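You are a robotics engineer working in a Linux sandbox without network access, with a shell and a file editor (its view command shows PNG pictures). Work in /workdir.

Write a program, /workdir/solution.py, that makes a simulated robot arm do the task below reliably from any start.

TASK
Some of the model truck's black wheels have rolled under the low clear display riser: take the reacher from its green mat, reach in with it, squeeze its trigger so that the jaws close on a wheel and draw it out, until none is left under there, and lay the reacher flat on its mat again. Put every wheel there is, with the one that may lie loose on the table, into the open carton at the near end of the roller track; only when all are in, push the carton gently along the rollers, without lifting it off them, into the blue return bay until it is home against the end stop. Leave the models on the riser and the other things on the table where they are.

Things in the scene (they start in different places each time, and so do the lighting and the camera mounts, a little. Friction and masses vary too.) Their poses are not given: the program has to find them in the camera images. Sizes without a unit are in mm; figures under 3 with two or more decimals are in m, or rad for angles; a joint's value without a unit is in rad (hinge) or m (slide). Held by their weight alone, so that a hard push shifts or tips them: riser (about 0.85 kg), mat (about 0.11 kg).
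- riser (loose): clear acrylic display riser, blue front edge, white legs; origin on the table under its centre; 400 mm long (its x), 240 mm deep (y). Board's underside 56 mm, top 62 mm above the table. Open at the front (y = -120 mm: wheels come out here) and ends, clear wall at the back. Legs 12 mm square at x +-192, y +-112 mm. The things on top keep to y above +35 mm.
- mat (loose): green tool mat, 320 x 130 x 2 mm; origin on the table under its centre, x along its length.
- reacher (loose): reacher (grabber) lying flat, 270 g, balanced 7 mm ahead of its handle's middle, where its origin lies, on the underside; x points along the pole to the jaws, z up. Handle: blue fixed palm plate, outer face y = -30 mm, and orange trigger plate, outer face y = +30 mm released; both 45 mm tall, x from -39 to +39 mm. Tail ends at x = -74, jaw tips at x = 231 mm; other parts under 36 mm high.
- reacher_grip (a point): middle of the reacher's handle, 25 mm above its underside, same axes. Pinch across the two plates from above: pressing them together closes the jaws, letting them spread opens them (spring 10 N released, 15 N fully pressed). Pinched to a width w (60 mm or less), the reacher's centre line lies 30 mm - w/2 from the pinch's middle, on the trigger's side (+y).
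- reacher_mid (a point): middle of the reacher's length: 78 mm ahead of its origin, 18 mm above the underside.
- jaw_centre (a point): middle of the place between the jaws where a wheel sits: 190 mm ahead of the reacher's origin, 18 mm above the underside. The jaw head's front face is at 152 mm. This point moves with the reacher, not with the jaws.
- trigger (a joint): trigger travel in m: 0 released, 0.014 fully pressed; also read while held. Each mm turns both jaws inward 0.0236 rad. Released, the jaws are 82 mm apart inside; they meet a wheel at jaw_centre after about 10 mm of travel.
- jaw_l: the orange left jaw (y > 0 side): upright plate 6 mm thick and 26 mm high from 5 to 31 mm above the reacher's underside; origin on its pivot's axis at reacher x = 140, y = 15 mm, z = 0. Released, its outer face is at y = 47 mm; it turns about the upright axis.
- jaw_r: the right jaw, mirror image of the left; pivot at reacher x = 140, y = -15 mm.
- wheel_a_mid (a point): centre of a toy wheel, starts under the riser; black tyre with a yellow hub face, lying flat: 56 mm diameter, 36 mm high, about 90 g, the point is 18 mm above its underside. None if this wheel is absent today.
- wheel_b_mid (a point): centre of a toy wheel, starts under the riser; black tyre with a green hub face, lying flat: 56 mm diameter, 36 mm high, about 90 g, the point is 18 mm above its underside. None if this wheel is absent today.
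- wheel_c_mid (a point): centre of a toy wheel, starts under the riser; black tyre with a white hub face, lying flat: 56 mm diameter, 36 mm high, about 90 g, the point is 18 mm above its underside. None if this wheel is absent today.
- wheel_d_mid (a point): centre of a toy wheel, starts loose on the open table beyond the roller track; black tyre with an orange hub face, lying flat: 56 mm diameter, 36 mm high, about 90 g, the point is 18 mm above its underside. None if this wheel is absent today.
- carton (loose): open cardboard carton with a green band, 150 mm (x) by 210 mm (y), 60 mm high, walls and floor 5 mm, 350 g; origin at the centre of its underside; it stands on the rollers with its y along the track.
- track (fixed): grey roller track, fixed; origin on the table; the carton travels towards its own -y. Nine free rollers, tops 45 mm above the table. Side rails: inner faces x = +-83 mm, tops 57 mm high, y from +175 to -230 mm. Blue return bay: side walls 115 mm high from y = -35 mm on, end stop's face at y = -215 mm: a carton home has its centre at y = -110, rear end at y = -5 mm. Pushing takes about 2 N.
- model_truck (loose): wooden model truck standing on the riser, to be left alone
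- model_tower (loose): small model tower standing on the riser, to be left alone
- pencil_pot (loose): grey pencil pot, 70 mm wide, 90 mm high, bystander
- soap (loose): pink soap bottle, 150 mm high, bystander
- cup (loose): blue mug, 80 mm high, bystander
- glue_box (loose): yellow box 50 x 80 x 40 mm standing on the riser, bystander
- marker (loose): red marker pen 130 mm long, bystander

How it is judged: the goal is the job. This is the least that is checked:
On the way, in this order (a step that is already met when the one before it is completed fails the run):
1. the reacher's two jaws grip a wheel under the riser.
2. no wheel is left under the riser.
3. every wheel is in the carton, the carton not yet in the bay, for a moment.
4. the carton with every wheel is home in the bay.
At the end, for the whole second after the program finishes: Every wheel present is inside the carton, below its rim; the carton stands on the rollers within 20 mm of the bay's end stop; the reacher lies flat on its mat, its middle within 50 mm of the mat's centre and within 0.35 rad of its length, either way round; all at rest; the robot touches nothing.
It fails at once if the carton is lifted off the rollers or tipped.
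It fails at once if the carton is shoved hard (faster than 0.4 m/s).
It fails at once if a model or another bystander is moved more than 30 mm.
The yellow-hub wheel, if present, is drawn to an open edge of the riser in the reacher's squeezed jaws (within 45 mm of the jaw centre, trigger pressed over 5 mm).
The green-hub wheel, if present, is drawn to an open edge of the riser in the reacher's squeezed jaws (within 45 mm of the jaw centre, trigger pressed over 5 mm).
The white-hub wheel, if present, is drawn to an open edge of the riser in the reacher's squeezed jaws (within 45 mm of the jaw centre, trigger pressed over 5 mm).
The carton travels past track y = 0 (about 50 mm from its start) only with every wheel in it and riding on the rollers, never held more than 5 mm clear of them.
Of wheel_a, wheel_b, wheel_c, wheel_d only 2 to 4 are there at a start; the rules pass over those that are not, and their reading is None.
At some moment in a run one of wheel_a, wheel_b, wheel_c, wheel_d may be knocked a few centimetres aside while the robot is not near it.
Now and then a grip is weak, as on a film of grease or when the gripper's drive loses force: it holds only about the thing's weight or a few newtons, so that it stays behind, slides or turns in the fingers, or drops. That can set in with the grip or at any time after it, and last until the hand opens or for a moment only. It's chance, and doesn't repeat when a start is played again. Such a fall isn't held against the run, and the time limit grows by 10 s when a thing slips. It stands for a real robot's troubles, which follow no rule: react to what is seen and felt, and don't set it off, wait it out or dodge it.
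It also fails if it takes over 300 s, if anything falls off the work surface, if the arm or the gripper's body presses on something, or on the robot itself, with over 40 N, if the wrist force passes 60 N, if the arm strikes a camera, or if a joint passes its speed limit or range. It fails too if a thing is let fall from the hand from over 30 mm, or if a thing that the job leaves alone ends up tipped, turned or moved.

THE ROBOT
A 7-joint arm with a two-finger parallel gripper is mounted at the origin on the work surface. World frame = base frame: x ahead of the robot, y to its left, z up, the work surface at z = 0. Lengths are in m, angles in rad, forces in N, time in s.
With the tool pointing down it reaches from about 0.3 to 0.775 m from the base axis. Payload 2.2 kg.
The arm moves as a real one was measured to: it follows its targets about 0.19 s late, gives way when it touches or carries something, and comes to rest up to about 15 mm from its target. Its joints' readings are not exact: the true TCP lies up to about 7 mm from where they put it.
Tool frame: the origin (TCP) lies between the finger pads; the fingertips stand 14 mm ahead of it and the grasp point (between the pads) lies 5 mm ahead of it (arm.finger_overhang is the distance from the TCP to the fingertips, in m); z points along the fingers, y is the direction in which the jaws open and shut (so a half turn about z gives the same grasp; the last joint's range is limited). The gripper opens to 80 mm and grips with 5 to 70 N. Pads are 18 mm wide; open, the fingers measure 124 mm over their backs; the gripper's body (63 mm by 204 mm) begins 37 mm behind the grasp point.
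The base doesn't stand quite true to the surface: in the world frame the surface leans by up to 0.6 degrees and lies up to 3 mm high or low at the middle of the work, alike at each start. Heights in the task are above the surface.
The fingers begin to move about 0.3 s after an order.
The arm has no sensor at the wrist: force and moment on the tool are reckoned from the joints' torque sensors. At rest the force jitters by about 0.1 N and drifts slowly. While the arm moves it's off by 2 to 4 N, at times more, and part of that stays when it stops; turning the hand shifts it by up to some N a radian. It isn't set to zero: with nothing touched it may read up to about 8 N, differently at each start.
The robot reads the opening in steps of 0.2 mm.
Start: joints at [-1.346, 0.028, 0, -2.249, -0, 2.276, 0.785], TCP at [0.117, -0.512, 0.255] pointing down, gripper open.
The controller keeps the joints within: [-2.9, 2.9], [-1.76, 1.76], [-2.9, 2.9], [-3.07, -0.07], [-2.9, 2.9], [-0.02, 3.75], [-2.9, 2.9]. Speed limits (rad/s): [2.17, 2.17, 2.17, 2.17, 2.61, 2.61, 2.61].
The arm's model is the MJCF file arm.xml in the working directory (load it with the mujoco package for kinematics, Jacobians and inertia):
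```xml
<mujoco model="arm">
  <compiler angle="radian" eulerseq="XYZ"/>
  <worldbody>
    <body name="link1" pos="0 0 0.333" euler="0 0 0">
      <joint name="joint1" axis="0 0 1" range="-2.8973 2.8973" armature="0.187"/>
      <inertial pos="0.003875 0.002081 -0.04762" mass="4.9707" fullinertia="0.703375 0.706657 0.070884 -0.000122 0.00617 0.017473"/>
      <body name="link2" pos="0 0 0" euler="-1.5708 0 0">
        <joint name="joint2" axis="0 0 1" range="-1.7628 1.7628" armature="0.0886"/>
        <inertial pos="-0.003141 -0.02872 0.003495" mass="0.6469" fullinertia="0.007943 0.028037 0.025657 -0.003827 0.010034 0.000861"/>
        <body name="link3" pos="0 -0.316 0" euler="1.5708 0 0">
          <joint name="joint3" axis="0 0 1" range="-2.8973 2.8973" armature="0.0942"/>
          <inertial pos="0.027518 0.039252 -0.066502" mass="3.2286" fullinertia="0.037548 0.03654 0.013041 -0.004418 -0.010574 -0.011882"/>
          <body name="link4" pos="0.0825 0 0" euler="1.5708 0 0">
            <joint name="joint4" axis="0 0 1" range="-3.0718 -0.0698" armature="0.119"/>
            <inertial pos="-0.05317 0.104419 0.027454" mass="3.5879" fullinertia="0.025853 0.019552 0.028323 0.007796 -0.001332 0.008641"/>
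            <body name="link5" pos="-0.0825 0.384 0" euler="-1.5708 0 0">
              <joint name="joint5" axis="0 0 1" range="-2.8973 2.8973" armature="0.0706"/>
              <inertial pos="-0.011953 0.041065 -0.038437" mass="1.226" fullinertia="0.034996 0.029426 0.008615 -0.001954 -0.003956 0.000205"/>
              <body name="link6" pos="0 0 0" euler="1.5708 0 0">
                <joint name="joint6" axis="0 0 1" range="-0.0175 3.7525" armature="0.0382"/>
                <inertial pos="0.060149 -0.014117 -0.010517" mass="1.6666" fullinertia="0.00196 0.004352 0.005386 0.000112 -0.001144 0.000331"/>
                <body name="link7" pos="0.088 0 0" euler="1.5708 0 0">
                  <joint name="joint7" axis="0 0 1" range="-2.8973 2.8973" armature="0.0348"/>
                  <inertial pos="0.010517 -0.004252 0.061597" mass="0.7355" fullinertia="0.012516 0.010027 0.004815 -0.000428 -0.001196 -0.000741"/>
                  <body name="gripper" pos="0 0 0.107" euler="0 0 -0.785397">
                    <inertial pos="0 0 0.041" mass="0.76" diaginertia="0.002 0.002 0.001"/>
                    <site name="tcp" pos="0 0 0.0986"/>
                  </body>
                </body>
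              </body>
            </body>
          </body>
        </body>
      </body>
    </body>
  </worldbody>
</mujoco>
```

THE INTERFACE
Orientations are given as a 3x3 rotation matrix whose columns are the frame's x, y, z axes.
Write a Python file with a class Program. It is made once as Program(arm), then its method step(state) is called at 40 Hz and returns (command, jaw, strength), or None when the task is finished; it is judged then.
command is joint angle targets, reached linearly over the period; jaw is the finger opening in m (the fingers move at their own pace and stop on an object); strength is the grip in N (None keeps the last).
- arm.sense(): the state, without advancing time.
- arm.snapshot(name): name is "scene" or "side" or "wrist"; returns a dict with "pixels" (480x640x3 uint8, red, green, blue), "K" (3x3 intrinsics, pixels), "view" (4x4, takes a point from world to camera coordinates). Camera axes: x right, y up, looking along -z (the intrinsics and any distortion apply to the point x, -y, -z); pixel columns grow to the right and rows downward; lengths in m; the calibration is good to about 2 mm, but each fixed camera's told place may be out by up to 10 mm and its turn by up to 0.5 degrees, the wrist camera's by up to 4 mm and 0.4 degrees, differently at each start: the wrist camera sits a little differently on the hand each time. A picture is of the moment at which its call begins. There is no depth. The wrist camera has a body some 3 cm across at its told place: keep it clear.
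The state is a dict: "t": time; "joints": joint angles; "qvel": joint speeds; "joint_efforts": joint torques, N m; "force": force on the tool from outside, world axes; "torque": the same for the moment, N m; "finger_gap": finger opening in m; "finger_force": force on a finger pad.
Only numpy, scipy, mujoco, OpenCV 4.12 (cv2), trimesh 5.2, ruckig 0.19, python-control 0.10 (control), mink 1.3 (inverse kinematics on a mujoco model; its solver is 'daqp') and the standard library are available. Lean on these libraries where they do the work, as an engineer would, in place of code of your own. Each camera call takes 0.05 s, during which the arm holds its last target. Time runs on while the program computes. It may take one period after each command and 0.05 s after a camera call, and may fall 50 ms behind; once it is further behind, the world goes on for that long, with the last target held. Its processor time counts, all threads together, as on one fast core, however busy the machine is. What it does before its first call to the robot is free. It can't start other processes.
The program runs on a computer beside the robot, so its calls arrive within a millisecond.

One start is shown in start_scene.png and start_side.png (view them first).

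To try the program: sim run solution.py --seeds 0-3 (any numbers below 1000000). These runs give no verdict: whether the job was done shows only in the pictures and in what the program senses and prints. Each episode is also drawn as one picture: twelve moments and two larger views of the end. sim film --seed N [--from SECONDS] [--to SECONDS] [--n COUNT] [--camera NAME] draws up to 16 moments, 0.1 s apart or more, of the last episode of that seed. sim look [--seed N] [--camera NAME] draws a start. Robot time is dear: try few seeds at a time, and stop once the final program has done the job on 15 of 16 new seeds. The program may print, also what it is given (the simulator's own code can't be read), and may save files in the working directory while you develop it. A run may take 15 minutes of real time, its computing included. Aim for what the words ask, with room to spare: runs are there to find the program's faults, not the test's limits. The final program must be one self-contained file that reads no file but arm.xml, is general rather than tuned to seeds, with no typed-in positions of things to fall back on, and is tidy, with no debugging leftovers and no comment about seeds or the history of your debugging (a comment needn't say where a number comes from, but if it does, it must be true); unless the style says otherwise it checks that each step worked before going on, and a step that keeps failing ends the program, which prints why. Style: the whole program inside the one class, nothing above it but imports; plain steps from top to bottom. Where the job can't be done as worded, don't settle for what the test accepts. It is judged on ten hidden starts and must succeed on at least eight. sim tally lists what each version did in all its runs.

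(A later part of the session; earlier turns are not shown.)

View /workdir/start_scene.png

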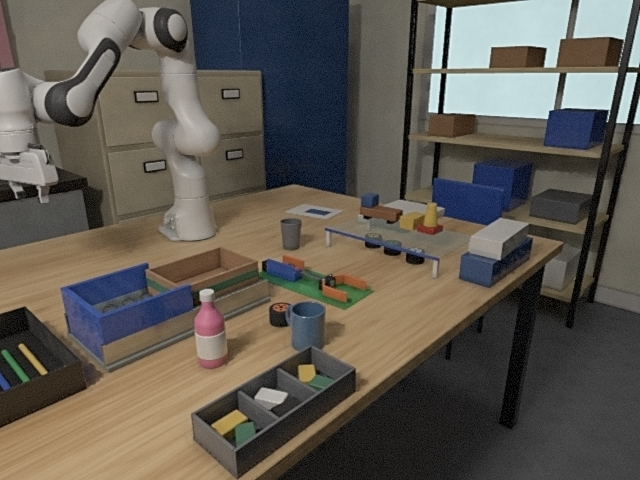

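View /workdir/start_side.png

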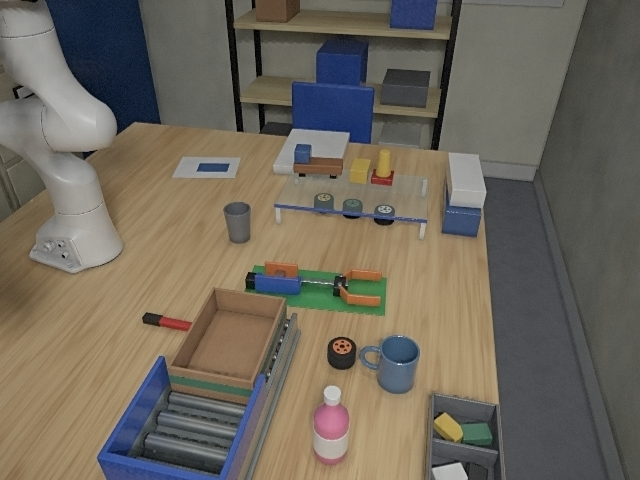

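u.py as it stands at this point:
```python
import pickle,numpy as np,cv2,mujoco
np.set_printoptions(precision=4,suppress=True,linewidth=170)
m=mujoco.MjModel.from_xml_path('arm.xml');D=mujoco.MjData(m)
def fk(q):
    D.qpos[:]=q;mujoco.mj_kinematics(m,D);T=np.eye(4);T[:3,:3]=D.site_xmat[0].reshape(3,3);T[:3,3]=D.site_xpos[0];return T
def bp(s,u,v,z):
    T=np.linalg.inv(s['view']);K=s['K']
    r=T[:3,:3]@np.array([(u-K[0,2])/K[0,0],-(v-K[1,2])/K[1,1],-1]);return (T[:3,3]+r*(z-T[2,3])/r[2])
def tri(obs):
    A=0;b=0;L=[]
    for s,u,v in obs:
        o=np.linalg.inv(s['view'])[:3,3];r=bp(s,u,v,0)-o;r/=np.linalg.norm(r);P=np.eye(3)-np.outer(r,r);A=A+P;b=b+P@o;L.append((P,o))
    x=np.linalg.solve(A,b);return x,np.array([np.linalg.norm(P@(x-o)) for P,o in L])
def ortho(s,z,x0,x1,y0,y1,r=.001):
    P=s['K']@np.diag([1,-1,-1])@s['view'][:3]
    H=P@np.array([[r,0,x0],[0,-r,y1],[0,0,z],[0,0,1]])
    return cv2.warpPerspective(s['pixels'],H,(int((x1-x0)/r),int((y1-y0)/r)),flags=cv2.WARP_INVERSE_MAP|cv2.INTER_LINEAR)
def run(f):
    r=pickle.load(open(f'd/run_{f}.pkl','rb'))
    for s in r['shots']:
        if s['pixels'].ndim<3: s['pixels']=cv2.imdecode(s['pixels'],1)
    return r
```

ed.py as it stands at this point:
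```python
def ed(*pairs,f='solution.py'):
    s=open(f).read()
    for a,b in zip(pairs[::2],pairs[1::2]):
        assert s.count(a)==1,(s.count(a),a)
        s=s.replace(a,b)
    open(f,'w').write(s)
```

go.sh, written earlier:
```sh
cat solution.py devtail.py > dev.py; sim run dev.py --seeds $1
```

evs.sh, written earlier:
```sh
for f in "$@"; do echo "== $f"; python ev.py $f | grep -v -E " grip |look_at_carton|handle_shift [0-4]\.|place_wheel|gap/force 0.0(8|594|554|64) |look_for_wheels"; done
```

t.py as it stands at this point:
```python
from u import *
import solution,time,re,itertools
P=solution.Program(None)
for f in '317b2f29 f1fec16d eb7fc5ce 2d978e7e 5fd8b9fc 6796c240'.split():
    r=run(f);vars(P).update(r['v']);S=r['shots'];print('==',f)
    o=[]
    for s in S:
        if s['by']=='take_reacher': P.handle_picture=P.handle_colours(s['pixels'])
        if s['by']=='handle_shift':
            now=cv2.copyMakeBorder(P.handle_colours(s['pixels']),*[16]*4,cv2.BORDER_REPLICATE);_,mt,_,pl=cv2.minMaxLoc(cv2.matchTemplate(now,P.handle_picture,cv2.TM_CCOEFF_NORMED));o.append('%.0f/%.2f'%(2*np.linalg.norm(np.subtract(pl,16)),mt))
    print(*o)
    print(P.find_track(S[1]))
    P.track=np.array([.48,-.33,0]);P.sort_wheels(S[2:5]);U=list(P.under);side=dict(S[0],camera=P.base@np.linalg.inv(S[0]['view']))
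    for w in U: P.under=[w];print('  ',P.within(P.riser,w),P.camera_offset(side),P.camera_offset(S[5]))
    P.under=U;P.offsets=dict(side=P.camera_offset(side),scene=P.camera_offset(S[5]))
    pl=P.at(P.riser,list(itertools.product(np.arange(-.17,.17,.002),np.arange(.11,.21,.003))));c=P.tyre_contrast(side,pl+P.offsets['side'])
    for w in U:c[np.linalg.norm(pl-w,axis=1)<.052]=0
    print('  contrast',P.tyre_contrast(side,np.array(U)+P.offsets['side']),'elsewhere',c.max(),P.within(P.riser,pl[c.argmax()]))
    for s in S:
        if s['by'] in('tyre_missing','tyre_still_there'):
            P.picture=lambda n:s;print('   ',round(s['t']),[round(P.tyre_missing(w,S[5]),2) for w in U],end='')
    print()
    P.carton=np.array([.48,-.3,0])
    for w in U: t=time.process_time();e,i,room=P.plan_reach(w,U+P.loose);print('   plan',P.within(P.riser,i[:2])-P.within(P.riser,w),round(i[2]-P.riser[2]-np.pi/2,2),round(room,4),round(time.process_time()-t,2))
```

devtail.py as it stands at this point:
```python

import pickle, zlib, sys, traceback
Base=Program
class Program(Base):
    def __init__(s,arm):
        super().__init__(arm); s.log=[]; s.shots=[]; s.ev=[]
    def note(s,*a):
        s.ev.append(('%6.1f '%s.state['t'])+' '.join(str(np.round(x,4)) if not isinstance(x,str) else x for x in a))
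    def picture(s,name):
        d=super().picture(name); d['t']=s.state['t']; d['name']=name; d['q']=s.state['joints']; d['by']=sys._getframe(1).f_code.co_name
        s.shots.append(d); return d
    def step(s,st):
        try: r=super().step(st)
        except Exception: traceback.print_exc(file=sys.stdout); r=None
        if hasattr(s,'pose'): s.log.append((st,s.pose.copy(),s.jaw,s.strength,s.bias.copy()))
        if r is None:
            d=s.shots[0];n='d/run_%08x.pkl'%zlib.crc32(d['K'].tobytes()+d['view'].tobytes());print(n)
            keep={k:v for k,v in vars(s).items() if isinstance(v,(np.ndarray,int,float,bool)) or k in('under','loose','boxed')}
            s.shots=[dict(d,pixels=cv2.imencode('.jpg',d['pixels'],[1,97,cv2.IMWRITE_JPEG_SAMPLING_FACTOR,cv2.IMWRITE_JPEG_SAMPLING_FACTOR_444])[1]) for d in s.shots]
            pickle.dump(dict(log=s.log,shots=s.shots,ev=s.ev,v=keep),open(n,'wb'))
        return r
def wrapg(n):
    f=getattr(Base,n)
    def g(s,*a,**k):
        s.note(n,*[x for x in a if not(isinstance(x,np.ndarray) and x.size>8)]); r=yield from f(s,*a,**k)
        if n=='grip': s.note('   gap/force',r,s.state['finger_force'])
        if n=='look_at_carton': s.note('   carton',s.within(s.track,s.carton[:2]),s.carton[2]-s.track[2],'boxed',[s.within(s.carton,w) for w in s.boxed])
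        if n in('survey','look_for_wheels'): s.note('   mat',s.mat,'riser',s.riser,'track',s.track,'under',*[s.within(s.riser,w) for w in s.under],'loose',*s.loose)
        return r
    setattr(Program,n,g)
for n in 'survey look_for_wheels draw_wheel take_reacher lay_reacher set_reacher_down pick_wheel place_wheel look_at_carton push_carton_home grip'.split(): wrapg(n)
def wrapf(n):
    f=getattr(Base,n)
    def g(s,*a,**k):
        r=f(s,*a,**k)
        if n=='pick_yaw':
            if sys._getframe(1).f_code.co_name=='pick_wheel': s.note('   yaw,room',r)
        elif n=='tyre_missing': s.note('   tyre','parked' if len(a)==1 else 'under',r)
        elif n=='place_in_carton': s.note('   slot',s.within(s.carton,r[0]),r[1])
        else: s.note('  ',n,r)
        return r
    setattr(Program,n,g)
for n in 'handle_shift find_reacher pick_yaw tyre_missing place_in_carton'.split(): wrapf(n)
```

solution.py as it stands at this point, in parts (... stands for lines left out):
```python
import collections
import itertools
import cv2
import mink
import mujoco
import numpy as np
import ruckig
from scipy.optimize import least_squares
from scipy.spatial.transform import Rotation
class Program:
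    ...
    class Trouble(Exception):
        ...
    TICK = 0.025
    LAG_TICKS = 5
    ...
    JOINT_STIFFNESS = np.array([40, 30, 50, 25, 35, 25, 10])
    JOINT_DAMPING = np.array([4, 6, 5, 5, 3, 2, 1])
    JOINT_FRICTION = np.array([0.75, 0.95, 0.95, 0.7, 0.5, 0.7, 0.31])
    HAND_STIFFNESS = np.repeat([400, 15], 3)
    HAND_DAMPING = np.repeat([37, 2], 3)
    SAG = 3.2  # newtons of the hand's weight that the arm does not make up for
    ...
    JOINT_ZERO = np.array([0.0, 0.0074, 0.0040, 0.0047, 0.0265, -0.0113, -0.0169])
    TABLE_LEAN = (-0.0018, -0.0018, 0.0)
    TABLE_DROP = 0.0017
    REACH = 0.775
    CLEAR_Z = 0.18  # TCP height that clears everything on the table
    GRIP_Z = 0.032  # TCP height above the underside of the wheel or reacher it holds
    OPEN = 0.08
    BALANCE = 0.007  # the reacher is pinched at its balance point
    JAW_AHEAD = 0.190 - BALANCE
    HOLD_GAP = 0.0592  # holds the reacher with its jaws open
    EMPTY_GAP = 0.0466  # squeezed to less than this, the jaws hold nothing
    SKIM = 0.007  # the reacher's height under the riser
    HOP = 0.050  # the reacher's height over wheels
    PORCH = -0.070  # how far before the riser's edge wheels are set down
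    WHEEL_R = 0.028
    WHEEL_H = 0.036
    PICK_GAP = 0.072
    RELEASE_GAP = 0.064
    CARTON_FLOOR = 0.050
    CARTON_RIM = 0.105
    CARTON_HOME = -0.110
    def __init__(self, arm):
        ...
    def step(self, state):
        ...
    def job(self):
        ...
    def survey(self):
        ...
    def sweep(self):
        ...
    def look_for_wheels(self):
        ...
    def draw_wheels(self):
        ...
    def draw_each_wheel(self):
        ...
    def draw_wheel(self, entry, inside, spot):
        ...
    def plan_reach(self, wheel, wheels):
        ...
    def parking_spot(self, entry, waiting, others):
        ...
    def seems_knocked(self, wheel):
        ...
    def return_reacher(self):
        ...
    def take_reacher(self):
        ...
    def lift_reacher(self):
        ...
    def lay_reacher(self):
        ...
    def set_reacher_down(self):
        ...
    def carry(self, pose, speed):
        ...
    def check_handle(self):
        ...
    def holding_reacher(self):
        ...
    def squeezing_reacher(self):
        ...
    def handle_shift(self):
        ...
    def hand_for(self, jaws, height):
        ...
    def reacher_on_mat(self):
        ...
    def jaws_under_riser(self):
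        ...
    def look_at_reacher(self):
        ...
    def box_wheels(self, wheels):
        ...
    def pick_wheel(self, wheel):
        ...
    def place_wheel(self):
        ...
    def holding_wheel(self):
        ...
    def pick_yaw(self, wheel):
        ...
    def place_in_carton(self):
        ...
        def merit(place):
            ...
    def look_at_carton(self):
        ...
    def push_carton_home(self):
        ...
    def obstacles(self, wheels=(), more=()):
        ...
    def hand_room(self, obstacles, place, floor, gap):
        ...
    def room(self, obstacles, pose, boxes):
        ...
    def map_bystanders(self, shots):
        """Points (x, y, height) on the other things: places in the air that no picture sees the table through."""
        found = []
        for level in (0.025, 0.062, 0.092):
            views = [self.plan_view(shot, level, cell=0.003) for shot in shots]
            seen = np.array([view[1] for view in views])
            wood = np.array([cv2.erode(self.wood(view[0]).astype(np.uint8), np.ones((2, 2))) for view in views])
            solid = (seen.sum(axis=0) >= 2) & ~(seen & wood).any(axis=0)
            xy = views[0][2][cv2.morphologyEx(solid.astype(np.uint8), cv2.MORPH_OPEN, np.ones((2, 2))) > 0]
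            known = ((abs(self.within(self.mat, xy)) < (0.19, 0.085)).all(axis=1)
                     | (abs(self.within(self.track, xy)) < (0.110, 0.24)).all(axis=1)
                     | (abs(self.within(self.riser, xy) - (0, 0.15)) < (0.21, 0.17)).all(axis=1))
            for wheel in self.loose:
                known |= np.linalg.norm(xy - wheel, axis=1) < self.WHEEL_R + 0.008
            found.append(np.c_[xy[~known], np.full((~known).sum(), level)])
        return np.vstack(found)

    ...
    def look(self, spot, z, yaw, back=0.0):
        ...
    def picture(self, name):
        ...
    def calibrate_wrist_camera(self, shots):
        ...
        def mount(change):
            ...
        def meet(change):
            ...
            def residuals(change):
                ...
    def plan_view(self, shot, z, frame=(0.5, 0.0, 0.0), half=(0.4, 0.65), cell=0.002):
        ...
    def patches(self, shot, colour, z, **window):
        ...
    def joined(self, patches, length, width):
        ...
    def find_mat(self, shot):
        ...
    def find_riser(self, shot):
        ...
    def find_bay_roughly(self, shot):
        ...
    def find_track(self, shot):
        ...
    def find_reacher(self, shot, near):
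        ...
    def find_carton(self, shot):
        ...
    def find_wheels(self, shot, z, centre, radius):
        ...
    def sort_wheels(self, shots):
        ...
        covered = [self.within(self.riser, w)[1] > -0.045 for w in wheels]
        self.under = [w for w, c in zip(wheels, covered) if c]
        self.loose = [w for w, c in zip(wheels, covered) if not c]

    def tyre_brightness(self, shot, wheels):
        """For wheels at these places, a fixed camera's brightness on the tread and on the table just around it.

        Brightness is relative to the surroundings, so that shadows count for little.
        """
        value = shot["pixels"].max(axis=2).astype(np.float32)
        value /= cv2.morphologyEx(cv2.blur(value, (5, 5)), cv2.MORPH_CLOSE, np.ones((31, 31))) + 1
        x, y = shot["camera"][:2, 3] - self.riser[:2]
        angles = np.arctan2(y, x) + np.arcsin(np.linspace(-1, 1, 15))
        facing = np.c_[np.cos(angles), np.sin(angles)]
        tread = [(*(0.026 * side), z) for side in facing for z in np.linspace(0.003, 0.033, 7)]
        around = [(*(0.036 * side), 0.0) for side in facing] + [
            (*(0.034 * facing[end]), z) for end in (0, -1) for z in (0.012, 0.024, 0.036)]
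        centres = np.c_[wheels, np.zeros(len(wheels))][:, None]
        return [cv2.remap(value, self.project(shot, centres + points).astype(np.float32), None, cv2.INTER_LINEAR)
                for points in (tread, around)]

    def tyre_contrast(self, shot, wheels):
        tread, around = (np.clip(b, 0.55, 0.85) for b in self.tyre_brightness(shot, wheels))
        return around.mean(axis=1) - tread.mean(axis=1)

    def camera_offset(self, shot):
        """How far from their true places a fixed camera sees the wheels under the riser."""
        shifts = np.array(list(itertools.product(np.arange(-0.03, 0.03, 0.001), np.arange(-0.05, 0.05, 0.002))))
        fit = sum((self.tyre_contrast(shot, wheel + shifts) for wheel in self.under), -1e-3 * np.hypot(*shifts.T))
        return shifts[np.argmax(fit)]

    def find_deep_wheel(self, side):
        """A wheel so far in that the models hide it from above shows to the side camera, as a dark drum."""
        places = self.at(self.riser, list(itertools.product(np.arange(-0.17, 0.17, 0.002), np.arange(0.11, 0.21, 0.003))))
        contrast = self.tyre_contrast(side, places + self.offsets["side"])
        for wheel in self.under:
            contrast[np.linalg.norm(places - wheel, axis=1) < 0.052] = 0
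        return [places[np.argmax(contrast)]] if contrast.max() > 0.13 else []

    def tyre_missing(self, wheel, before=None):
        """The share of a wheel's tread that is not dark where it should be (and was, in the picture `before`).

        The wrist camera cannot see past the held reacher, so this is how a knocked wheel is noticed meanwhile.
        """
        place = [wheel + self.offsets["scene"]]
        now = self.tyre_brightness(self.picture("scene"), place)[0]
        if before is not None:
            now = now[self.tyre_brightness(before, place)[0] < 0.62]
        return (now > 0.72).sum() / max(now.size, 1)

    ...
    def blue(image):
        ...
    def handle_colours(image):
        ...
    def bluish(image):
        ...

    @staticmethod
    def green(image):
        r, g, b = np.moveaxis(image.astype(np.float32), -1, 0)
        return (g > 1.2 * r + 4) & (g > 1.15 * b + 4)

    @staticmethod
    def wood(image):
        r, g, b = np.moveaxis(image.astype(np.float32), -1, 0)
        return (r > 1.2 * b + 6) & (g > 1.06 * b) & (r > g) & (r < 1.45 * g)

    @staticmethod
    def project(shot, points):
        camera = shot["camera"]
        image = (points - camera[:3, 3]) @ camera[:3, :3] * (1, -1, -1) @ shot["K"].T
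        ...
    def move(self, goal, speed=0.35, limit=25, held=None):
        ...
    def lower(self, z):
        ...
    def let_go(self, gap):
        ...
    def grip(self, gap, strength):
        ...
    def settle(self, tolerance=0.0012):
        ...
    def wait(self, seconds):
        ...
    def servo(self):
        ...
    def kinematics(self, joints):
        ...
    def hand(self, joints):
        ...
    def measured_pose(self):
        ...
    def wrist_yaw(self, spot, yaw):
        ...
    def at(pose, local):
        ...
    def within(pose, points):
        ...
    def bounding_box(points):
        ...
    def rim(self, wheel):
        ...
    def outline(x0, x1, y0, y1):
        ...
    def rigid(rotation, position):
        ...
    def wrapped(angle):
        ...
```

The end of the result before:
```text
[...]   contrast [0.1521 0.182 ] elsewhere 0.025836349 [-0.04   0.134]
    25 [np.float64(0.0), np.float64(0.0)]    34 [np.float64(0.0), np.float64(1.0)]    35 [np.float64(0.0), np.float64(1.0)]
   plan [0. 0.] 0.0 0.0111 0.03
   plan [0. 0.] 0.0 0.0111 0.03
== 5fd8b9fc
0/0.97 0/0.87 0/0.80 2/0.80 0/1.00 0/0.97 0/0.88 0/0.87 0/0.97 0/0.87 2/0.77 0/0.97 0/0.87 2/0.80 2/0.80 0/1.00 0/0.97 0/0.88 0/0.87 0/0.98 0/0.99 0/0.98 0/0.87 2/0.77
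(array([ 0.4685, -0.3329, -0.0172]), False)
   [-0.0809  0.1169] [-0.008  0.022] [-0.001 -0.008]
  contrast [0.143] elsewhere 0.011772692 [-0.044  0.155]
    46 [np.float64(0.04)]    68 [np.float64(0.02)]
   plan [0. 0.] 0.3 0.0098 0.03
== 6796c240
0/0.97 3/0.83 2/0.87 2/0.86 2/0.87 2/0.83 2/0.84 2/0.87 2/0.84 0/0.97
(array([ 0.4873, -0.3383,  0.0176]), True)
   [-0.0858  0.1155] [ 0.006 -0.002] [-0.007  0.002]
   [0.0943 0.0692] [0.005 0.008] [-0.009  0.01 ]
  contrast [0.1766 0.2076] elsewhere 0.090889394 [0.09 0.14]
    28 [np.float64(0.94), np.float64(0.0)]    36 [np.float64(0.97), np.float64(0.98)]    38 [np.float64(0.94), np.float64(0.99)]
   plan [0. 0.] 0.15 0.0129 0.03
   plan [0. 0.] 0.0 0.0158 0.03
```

```bash
cd /workdir; cat > mp.py <<'E'
from u import *
import solution,sys
P=solution.Program(None);ims=[]
for f in sys.argv[1:]:
    r=run(f);vars(P).update(r['v']);S=r['shots'];w=[s for s in S if s['name']=='wrist' and s['t']<14][:7]
    P.track=P.find_track(w[0])[0];P.mat=P.find_mat(w[2]);P.sort_wheels(w[1:4]);P.bystanders=P.map_bystanders(w+[S[0]]);P.carton=np.append(P.at(P.track,(0,.04)),P.track[2])
    im=ortho(w[3],.09,.25,.9,-.55,.35,.002)[...,::-1]//2
    for x,y,z in sorted(P.obstacles(P.loose).tolist(),key=lambda r:r[2]): cv2.circle(im,(int((x-.25)*500),int((.35-y)*500)),1,(255,0,0) if z<.04 else (0,255,0) if z<.08 else (0,0,255),-1)
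    ims.append(im)
while len(ims)%6: ims.append(im*0)
cv2.imwrite('pics/m.png',np.vstack([np.hstack(ims[i:i+6]) for i in range(0,len(ims),6)]))
E
python mp.py 317b2f29 f1fec16d eb7fc5ce 2d978e7e 5fd8b9fc 6796c240
```

View /workdir/pics/m.png

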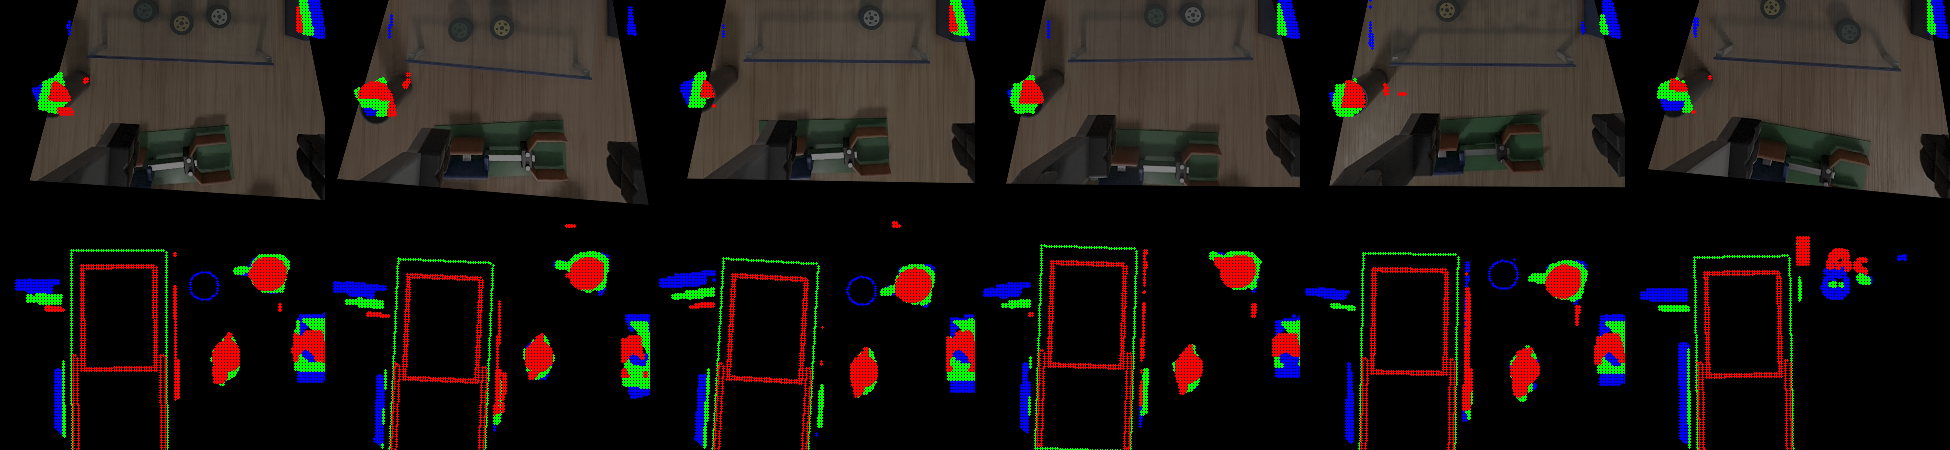

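```bash
cd /workdir; python - <<'E'
from ed import ed
s=open('solution.py').read()
def seg(a,b): i=s.index(a);return s[i:s.index(b,i)]
ed('''        found = []
        for level in (0.025, 0.062, 0.092):''','''        found, below = [], True
        for level in (0.025, 0.062, 0.092):''',
'''            xy = views[0][2][cv2.morphologyEx(solid.astype(np.uint8), cv2.MORPH_OPEN, np.ones((2, 2))) > 0]
''','''            solid = cv2.morphologyEx((solid & below).astype(np.uint8), cv2.MORPH_OPEN, np.ones((3, 3)))
            below = cv2.dilate(solid, np.ones((5, 5))) > 0
            xy = views[0][2][solid > 0]
''',"< (0.110, 0.24)","< (0.122, 0.24)",
'''        x, y = shot["camera"][:2, 3] - self.riser[:2]
''','''        value[self.bluish(shot["pixels"])] = np.nan
        x, y = shot["camera"][:2, 3] - self.riser[:2]
''',
"so that shadows count for little.","so that shadows count for little; the blue edge is left out (NaN).",
'''(*(0.034 * facing[end]), z) for end in (0, -1) for z in (0.012, 0.024, 0.036)]''','''(*(0.034 * facing[end]), z) for end in (0, -1) for z in np.linspace(0.006, 0.036, 6)] + [
            (*(-0.038 * side), self.WHEEL_H) for side in facing]''',
"on the tread and on the table just around it","on the tread and just around the wheel",
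"return around.mean(axis=1) - tread.mean(axis=1)","return np.nan_to_num(np.ma.masked_invalid(around).mean(axis=1) - np.ma.masked_invalid(tread).mean(axis=1)).filled(0)".replace("np.nan_to_num",""),
"contrast[np.linalg.norm(places - wheel, axis=1) < 0.052] = 0","contrast[(abs(self.within((*wheel, self.riser[2]), places)) < (0.05, 0.11)).all(axis=1)] = 0",
"(now > 0.72).sum() / max(now.size, 1)","(now > 0.72).sum() / max(np.isfinite(now).sum(), 1)")
ed("c[np.linalg.norm(pl-w,axis=1)<.052]=0","c[(abs(P.within((*w,P.riser[2]),pl))<(.05,.11)).all(axis=1)]=0","    print(*o)\n    print(P.find_track(S[1]))\n","","[round(P.tyre_missing(w,S[5]),2) for w in U]","np.round([P.tyre_missing(w,S[5]) for w in U],2)","    P.carton=np","    P.bystanders=P.map_bystanders([s for s in S if s['name']=='wrist'][:7]+[S[0]]);P.carton=np",f='t.py')
E
OMP_NUM_THREADS=1 python t.py;python mp.py 317b2f29 f1fec16d eb7fc5ce 2d978e7e 5fd8b9fc 6796c240
```

View /workdir/pics/m.png

```text
== 317b2f29
   [0.001  0.0765] [ 0.007 -0.012] [ 0.009 -0.01 ]
   [0.0866 0.0954] [ 0.007 -0.012] [ 0.004 -0.012]
   [-0.0856  0.1026] [ 0.009 -0.014] [ 0.007 -0.014]
  contrast [0.2909 0.2767 0.2376] elsewhere 0.0002568562825520093 [0.168 0.164]
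    54 [0.   0.03 0.14]    68 [0.   1.   0.04]    81 [1.   1.   0.07]
   plan [0. 0.] 0.0 0.0107 0.02
   plan [0. 0.] 0.0 0.0106 0.02
   plan [0. 0.] 0.0 0.0117 0.02
== f1fec16d
   [0.0024 0.0866] [-0.005  0.002] [-0.026  0.038]
   [-0.0948  0.0728] [-0.004  0.002] [-0.03  0.04]
  contrast [0.2781 0.2917] elsewhere 0.01903291208863722 [-0.146  0.113]
    25 [0. 0.]    36 [1. 0.]
   plan [0. 0.] 0.0 0.0223 0.01
   plan [0. 0.] 0.1 0.0164 0.01
== eb7fc5ce
   [0.0821 0.0905] [0.007 0.008] [-0.011  0.02 ]
  contrast [0.2964] elsewhere 0.011726990244746993 [0.032 0.116]
    46 [0.]
   plan [0. 0.] 0.0 0.0569 0.02
== 2d978e7e
   [-0.0065  0.0932] [-0.006  0.   ] [-0.021  0.02 ]
   [0.0795 0.0939] [-0.006  0.002] [-0.022  0.024]
  contrast [0.24   0.2556] elsewhere 0.004356651801567635 [-0.058  0.137]
    25 [0. 0.]    34 [0. 1.]    35 [0. 1.]
   plan [0. 0.] 0.0 0.0111 0.01
   plan [0. 0.] 0.0 0.0111 0.01
== 5fd8b9fc
   [-0.0809  0.1169] [-0.007  0.018] [-0.002 -0.008]
  contrast [0.1674] elsewhere 0.006623477027529745 [-0.132  0.14 ]
    46 [0.]    68 [0.]
   plan [0. 0.] 0.0 0.0355 0.02
== 6796c240
   [-0.0858  0.1155] [0.003 0.014] [-0.007  0.002]
   [0.0943 0.0692] [0.005 0.01 ] [-0.011  0.012]
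  contrast [0.258  0.2895] elsewhere 0.023824455624535057 [-0.136  0.149]
    28 [1. 0.]    36 [1. 1.]    38 [1. 1.]
   plan [0. 0.] 0.0 0.0334 0.02
   plan [0. 0.] 0.0 0.0447 0.02
```

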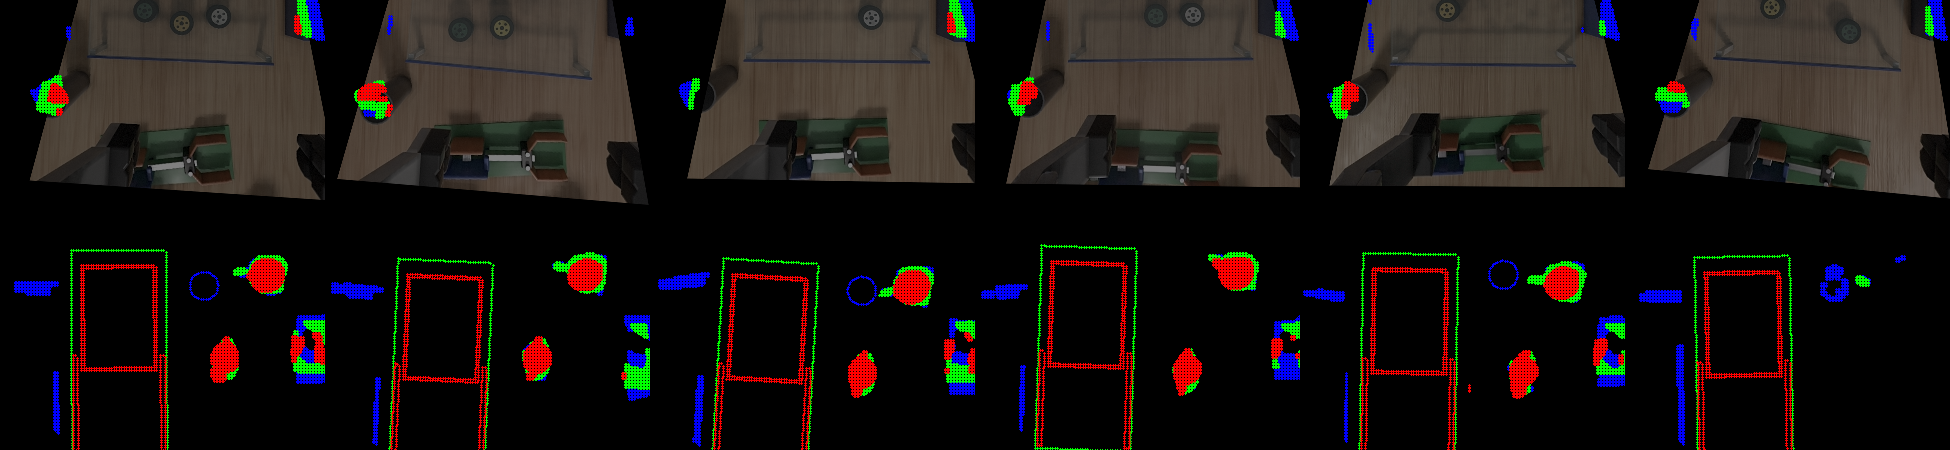

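```bash
cd /workdir; python - <<'E'
from ed import ed
ed('''        return (r > 1.2 * b + 6) & (g > 1.06 * b) & (r > g) & (r < 1.45 * g)
''','''        warmth = (r - b) / (b + 20)
        brown = (warmth > 0.18) & (g > 1.06 * b) & (r > g) & (r < 1.45 * g)
        return brown & (warmth > 0.6 * np.median(warmth[brown]))
''','''    def wood(image):
''','''    def wood(image):
        """Brown, and clearly warmer than grey things look under this picture's light."""
''',"contrast.max() > 0.13","contrast.max() > 0.08","np.arange(-0.03, 0.03, 0.001), np.arange(-0.05, 0.05, 0.002)","np.arange(-0.04, 0.04, 0.001), np.arange(-0.06, 0.06, 0.002)")
ed("pick_yaw tyre_missing","pick_yaw tyre_missing find_deep_wheel plan_reach","        elif n=='place_in","        elif n=='plan_reach': s.note('   plan',s.within(s.riser,r[1][:2]),r[1][2]-s.riser[2]-np.pi/2,r[2])\n        elif n=='find_deep_wheel':\n            if r: s.note('   DEEP',s.within(s.riser,r[0]))\n        elif n=='place_in",f='devtail.py')
E
python mp.py 317b2f29 f1fec16d eb7fc5ce 2d978e7e 5fd8b9fc 6796c240
cat > go2.sh <<'E'
bash go.sh $1 | tee out | grep -v -E "drawn, picture|printed:"; [ -z "$2" ] && bash evs.sh $(grep -o 'run_[0-9a-f]*' out | cut -c5-)
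E
bash go2.sh 1,5,6
```

View /workdir/pics/m.png

```text
seed 1: ran (185.34 s, 5.79 s of it while the program computed)
  peaks (forces smoothed over 0.04 s; joint_speed as a share of its limit): {'wrist_N': 7.55, 'joint_speed': 0.75}
    Wheels: 3 under the riser, 1 loose.
    52 s, drawing the wheels out: the wheel drawn out last has moved
    Done at 184 s: 4 wheels in the carton, carton home.
    d/run_4dd6cbad.pkl
seed 5: ran (97.03 s, 3.48 s of it while the program computed)
  peaks (forces smoothed over 0.04 s; joint_speed as a share of its limit): {'wrist_N': 7.98, 'joint_speed': 0.69}
    Wheels: 1 under the riser, 1 loose.
    Done at 95 s: 2 wheels in the carton, carton home.
    d/run_5fd8b9fc.pkl
seed 6: ran (154.09 s, 5.02 s of it while the program computed)
  peaks (forces smoothed over 0.04 s; joint_speed as a share of its limit): {'wrist_N': 8.19, 'joint_speed': 0.68}
    Wheels: 2 under the riser, 1 loose.
    43 s, drawing the wheels out: the wheel has moved since it was seen
    Done at 152 s: 3 wheels in the carton, carton home.
    d/run_6796c240.pkl
3 run
== 4dd6cbad
   0.0 survey
  12.9    find_reacher [ 0.5308 -0.0154 -0.1442]
  12.9    mat [ 0.5893 -0.0255 -0.1326] riser [0.606  0.2311 0.0229] track [ 0.4821 -0.3446 -0.0247] under [-0.0082  0.0868] [0.0819 0.0887] [-0.0865  0.1186] loose [ 0.6423 -0.232 ]
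  12.9 take_reacher
  16.5    find_reacher [ 0.5209 -0.0139 -0.1443]
  21.0    plan [0.0819 0.0887] 0.0 0.0151
  21.0    plan [-0.0052  0.0863] -0.15 0.0102
  21.0    plan [-0.0894  0.119 ] -0.15 0.0102
  24.8    tyre under 0.0
  24.8 draw_wheel [0.6894 0.163  1.5936] [0.6858 0.3216 1.5936] [0.7225 0.1637 1.5936]
  27.6    gap/force 0.0476 27.9945
  32.8    plan [-0.0052  0.0863] -0.15 0.0102
  32.8    plan [-0.0894  0.119 ] -0.15 0.0102
  34.3    tyre parked 0.0286
  35.6    tyre under 0.0
  35.6 draw_wheel [0.5787 0.16   1.4436] [0.5988 0.3173 1.4436] [0.6226 0.1615 1.5936]
  38.4    gap/force 0.0476 27.9945
  43.8    plan [-0.0865  0.1186] 0.0 0.0225
  45.1    tyre parked 0.7048
  45.1 lay_reacher
  47.6 set_reacher_down
  51.8    find_reacher [ 0.5115 -0.0146 -0.1337]
  57.2    mat [ 0.5892 -0.0255 -0.1326] riser [0.606  0.2311 0.0229] track [ 0.4821 -0.3446 -0.0247] under [-0.0862  0.1186] [-0.0283 -0.0187] loose [ 0.6415 -0.2325] [0.7161 0.1567]
  60.4    carton [0.    0.048] 0.0 boxed []
  60.4 pick_wheel [0.7161 0.1567]
  60.4    yaw,room [-1.3345  0.0237]
  62.7    yaw,room [-1.3332  0.0226]
  67.2    slot [-0.034 -0.042] -0.0247
  74.0    carton [0.    0.048] 0.0 boxed [[-0.034  -0.0419]]
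  79.3    mat [ 0.5892 -0.0254 -0.1326] riser [0.606  0.2311 0.0229] track [ 0.4821 -0.3446 -0.0247] under [-0.0861  0.1184] [-0.0282 -0.0189] loose [ 0.6418 -0.2319]
  79.3 take_reacher
  82.1    find_reacher [ 0.5115 -0.0147 -0.1326]
  86.6    plan [-0.0282 -0.0189] 0.0 0.0639
  86.6    plan [-0.0861  0.1184] -0.25 0.0151
  90.4 draw_wheel [0.5794 0.1605 1.5936] [0.5782 0.2115 1.5936] [0.7075 0.1634 1.5936]
  92.3    gap/force 0.0476 27.9917
  97.3    plan [-0.0861  0.1184] 0.0 0.0529
  98.9    tyre parked 0.0
 100.2    tyre under 0.0
 100.2 draw_wheel [0.5215 0.1591 1.5936] [0.5172 0.3475 1.5936] [0.6076 0.1611 1.5936]
 103.3    gap/force 0.0476 27.9928
 109.1 lay_reacher
 111.6 set_reacher_down
 115.8    find_reacher [ 0.512  -0.0142 -0.1355]
 121.2    mat [ 0.5893 -0.0253 -0.1313] riser [0.606  0.2311 0.0229] track [ 0.4821 -0.3446 -0.0247] under loose [ 0.6415 -0.232 ] [0.6012 0.1545] [0.7012 0.1575]
 124.5    carton [0.    0.048] 0.0 boxed [[-0.034  -0.0419]]
 124.5 pick_wheel [ 0.6415 -0.232 ]
 124.5    yaw,room [0.253  0.0204]
 125.9    yaw,room [0.2535 0.0202]
 130.4    slot [ 0.034 -0.042] -0.0247
 136.0    carton [0.    0.048] 0.0 boxed [[ 0.033  -0.0412] [-0.034  -0.0419]]
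 136.0 pick_wheel [0.7012 0.1575]
 136.0    yaw,room [-1.479  0.02 ]
 138.3    yaw,room [-1.4293  0.0204]
 142.8    slot [-0.034  0.042] -0.0247
 149.3    carton [0.    0.048] 0.0 boxed [[ 0.033  -0.0412] [-0.034  -0.0419] [-0.0351  0.0421]]
 149.3 pick_wheel [0.6012 0.1545]
 149.3    yaw,room [-1.3484  0.0218]
 151.7    yaw,room [-1.3488  0.0215]
 156.2    slot [0.034 0.042] -0.0247
 162.6    carton [0.    0.048] 0.0 boxed [[ 0.033  -0.0412] [-0.034  -0.0419] [ 0.033   0.0408] [-0.0351  0.0421]]
 168.1    mat [ 0.5893 -0.0254 -0.1326] riser [0.606  0.2311 0.0229] track [ 0.4821 -0.3446 -0.0247] under loose
 171.2    carton [0.    0.048] 0.0 boxed [[ 0.033  -0.0412] [-0.034  -0.0419] [ 0.033   0.0408] [-0.0351  0.0421]]
 171.2 push_carton_home
 183.6    carton [-0.001  -0.1089] 0.0 boxed [[ 0.034  -0.0412] [-0.033  -0.0418] [ 0.033   0.0408] [-0.0351  0.0421]]
== 5fd8b9fc
   0.0 survey
  12.9    find_reacher [ 0.5276 -0.0038  0.0885]
  12.9    mat [ 5.986e-01 -1.000e-04  9.070e-02] riser [0.604  0.2171 0.0125] track [ 0.4748 -0.3326 -0.0179] under [-0.0801  0.1166] loose [ 0.6575 -0.1997]
  12.9 take_reacher
  16.3    find_reacher [ 0.5166 -0.0044  0.0812]
  20.8    plan [-0.0801  0.1166] 0.0 0.0385
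  24.4    tyre under 0.0
  24.4 draw_wheel [0.5248 0.1461 1.5833] [0.5224 0.3328 1.5833] [0.6049 0.1471 1.5833]
  27.4    gap/force 0.0476 27.993
  33.2 lay_reacher
  35.5 set_reacher_down
  39.7    find_reacher [ 0.5202 -0.0061  0.0923]
  44.8    mat [ 5.988e-01 -2.000e-04  9.200e-02] riser [0.604  0.2171 0.0125] track [ 0.4748 -0.3326 -0.0179] under loose [0.5991 0.1406] [ 0.6566 -0.1994]
  47.8    carton [-0.0001  0.031 ] -0.01 boxed []
  47.8 pick_wheel [0.5991 0.1406]
  47.8    yaw,room [-1.3695  0.0223]
  50.1    yaw,room [-1.3695  0.0223]
  54.6    slot [-0.034 -0.042] -0.0279
  62.0    carton [0.    0.031] -0.01 boxed [[-0.0348 -0.042 ]]
  62.0 pick_wheel [ 0.6566 -0.1994]
  62.0    yaw,room [0.2551 0.0148]
  63.4    yaw,room [0.6129 0.0085]
  68.1    slot [ 0.034 -0.042] -0.0279
  75.0    carton [-0.001  0.031] 0.01 boxed [[ 0.0333 -0.0427] [-0.0347 -0.0413]]
  80.3    mat [ 5.986e-01 -1.000e-04  9.070e-02] riser [0.604  0.2171 0.0125] track [ 0.4748 -0.3326 -0.0179] under loose
  83.4    carton [0.    0.031] -0.01 boxed [[ 0.0332 -0.0421] [-0.0348 -0.042 ]]
  83.4 push_carton_home
  95.4    carton [-0.001  -0.1094] -0.01 boxed [[ 0.0342 -0.0411] [-0.0338 -0.042 ]]
== 6796c240
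   0.0 survey
  12.7    find_reacher [ 0.5319 -0.0168 -0.1695]
  12.7    mat [ 0.5913 -0.022  -0.1467] riser [ 0.6001  0.2236 -0.0444] track [ 0.488  -0.338   0.0176] under [-0.0861  0.1156] [0.0952 0.0696] loose [ 0.666  -0.2202]
  12.7 take_reacher
  16.1    find_reacher [ 0.514  -0.0141 -0.1722]
  16.8    find_reacher [ 0.5133 -0.014  -0.1714]
  21.3    plan [0.0952 0.0696] 0.0 0.0438
  21.3    plan [-0.0861  0.1156] 0.0 0.032
  25.1    tyre under 0.0
  25.1 draw_wheel [0.692  0.1495 1.5264] [0.6982 0.2889 1.5264] [0.6969 0.1492 1.5264]
  27.7    gap/force 0.0476 27.9918
  32.2    plan [-0.0861  0.1156] 0.0 0.032
  33.8    tyre parked 0.0667
  35.1    tyre under 0.8824
  36.3 lay_reacher
  38.8 set_reacher_down
  43.0    find_reacher [ 0.5142 -0.0108 -0.1443]
  48.2    DEEP [-0.074  0.173]
  48.2    mat [ 0.5913 -0.022  -0.1471] riser [ 0.6001  0.2236 -0.0444] track [ 0.488  -0.338   0.0176] under [-0.074  0.173] loose [ 0.6659 -0.22  ] [0.6896 0.1443]
  51.3    carton [-0.     0.042] 0.01 boxed []
  51.3 pick_wheel [0.6896 0.1443]
  51.3    yaw,room [1.3563 0.0231]
  53.5    yaw,room [1.3576 0.0223]
  58.0    slot [-0.034 -0.042] 0.0276
  64.7    carton [-0.005   0.0419] 0.01 boxed [[-0.0292 -0.0422]]
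  70.0    DEEP [-0.074  0.173]
  70.0    mat [ 0.5913 -0.022  -0.1476] riser [ 0.6001  0.2236 -0.0444] track [ 0.488  -0.338   0.0176] under [-0.074  0.173] loose [ 0.6662 -0.2199]
  70.0 take_reacher
  72.8    find_reacher [ 0.5143 -0.0107 -0.1471]
  77.3    plan [-0.074  0.166] 0.0 0.0441
  81.0    tyre under 0.0
  81.0 draw_wheel [0.523  0.157  1.5264] [0.5335 0.3927 1.5264] [0.597  0.1537 1.5264]
  84.6    gap/force 0.0476 27.9891
  90.8 lay_reacher
  93.3 set_reacher_down
  97.5    find_reacher [ 0.5141 -0.0104 -0.1442]
 102.8    mat [ 0.5913 -0.0221 -0.1465] riser [ 0.6001  0.2236 -0.0444] track [ 0.488  -0.338   0.0176] under loose [ 0.6658 -0.2204] [0.5896 0.1492]
 105.9    carton [-0.005   0.0419] 0.01 boxed [[-0.0292 -0.0422]]
 105.9 pick_wheel [0.5896 0.1492]
 105.9    yaw,room [1.3479 0.0223]
 108.0    yaw,room [1.3475 0.0222]
 112.5    slot [ 0.034 -0.042] 0.0276
 119.1    carton [-0.005   0.0418] 0.01 boxed [[-0.0292 -0.0422] [ 0.0339 -0.042 ]]
 119.1 pick_wheel [ 0.6658 -0.2204]
 119.1    yaw,room [0.3803 0.0129]
 120.6    yaw,room [0.3803 0.0129]
 125.1    slot [-0.034  0.042] 0.0276
 131.8    carton [-0.005   0.0418] 0.01 boxed [[-0.0292 -0.0412] [ 0.0339 -0.042 ] [-0.0329  0.0419]]
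 137.0    mat [ 0.5913 -0.0221 -0.1471] riser [ 0.6001  0.2236 -0.0444] track [ 0.488  -0.338   0.0176] under loose
 140.1    carton [-0.005   0.0417] 0.01 boxed [[-0.0292 -0.0412] [ 0.0339 -0.042 ] [-0.0339  0.042 ]]
 140.1 push_carton_home
 152.4    carton [-0.004  -0.1093] 0.0 boxed [[-0.0297 -0.0415] [ 0.0333 -0.0416] [-0.0343  0.0426]]
```

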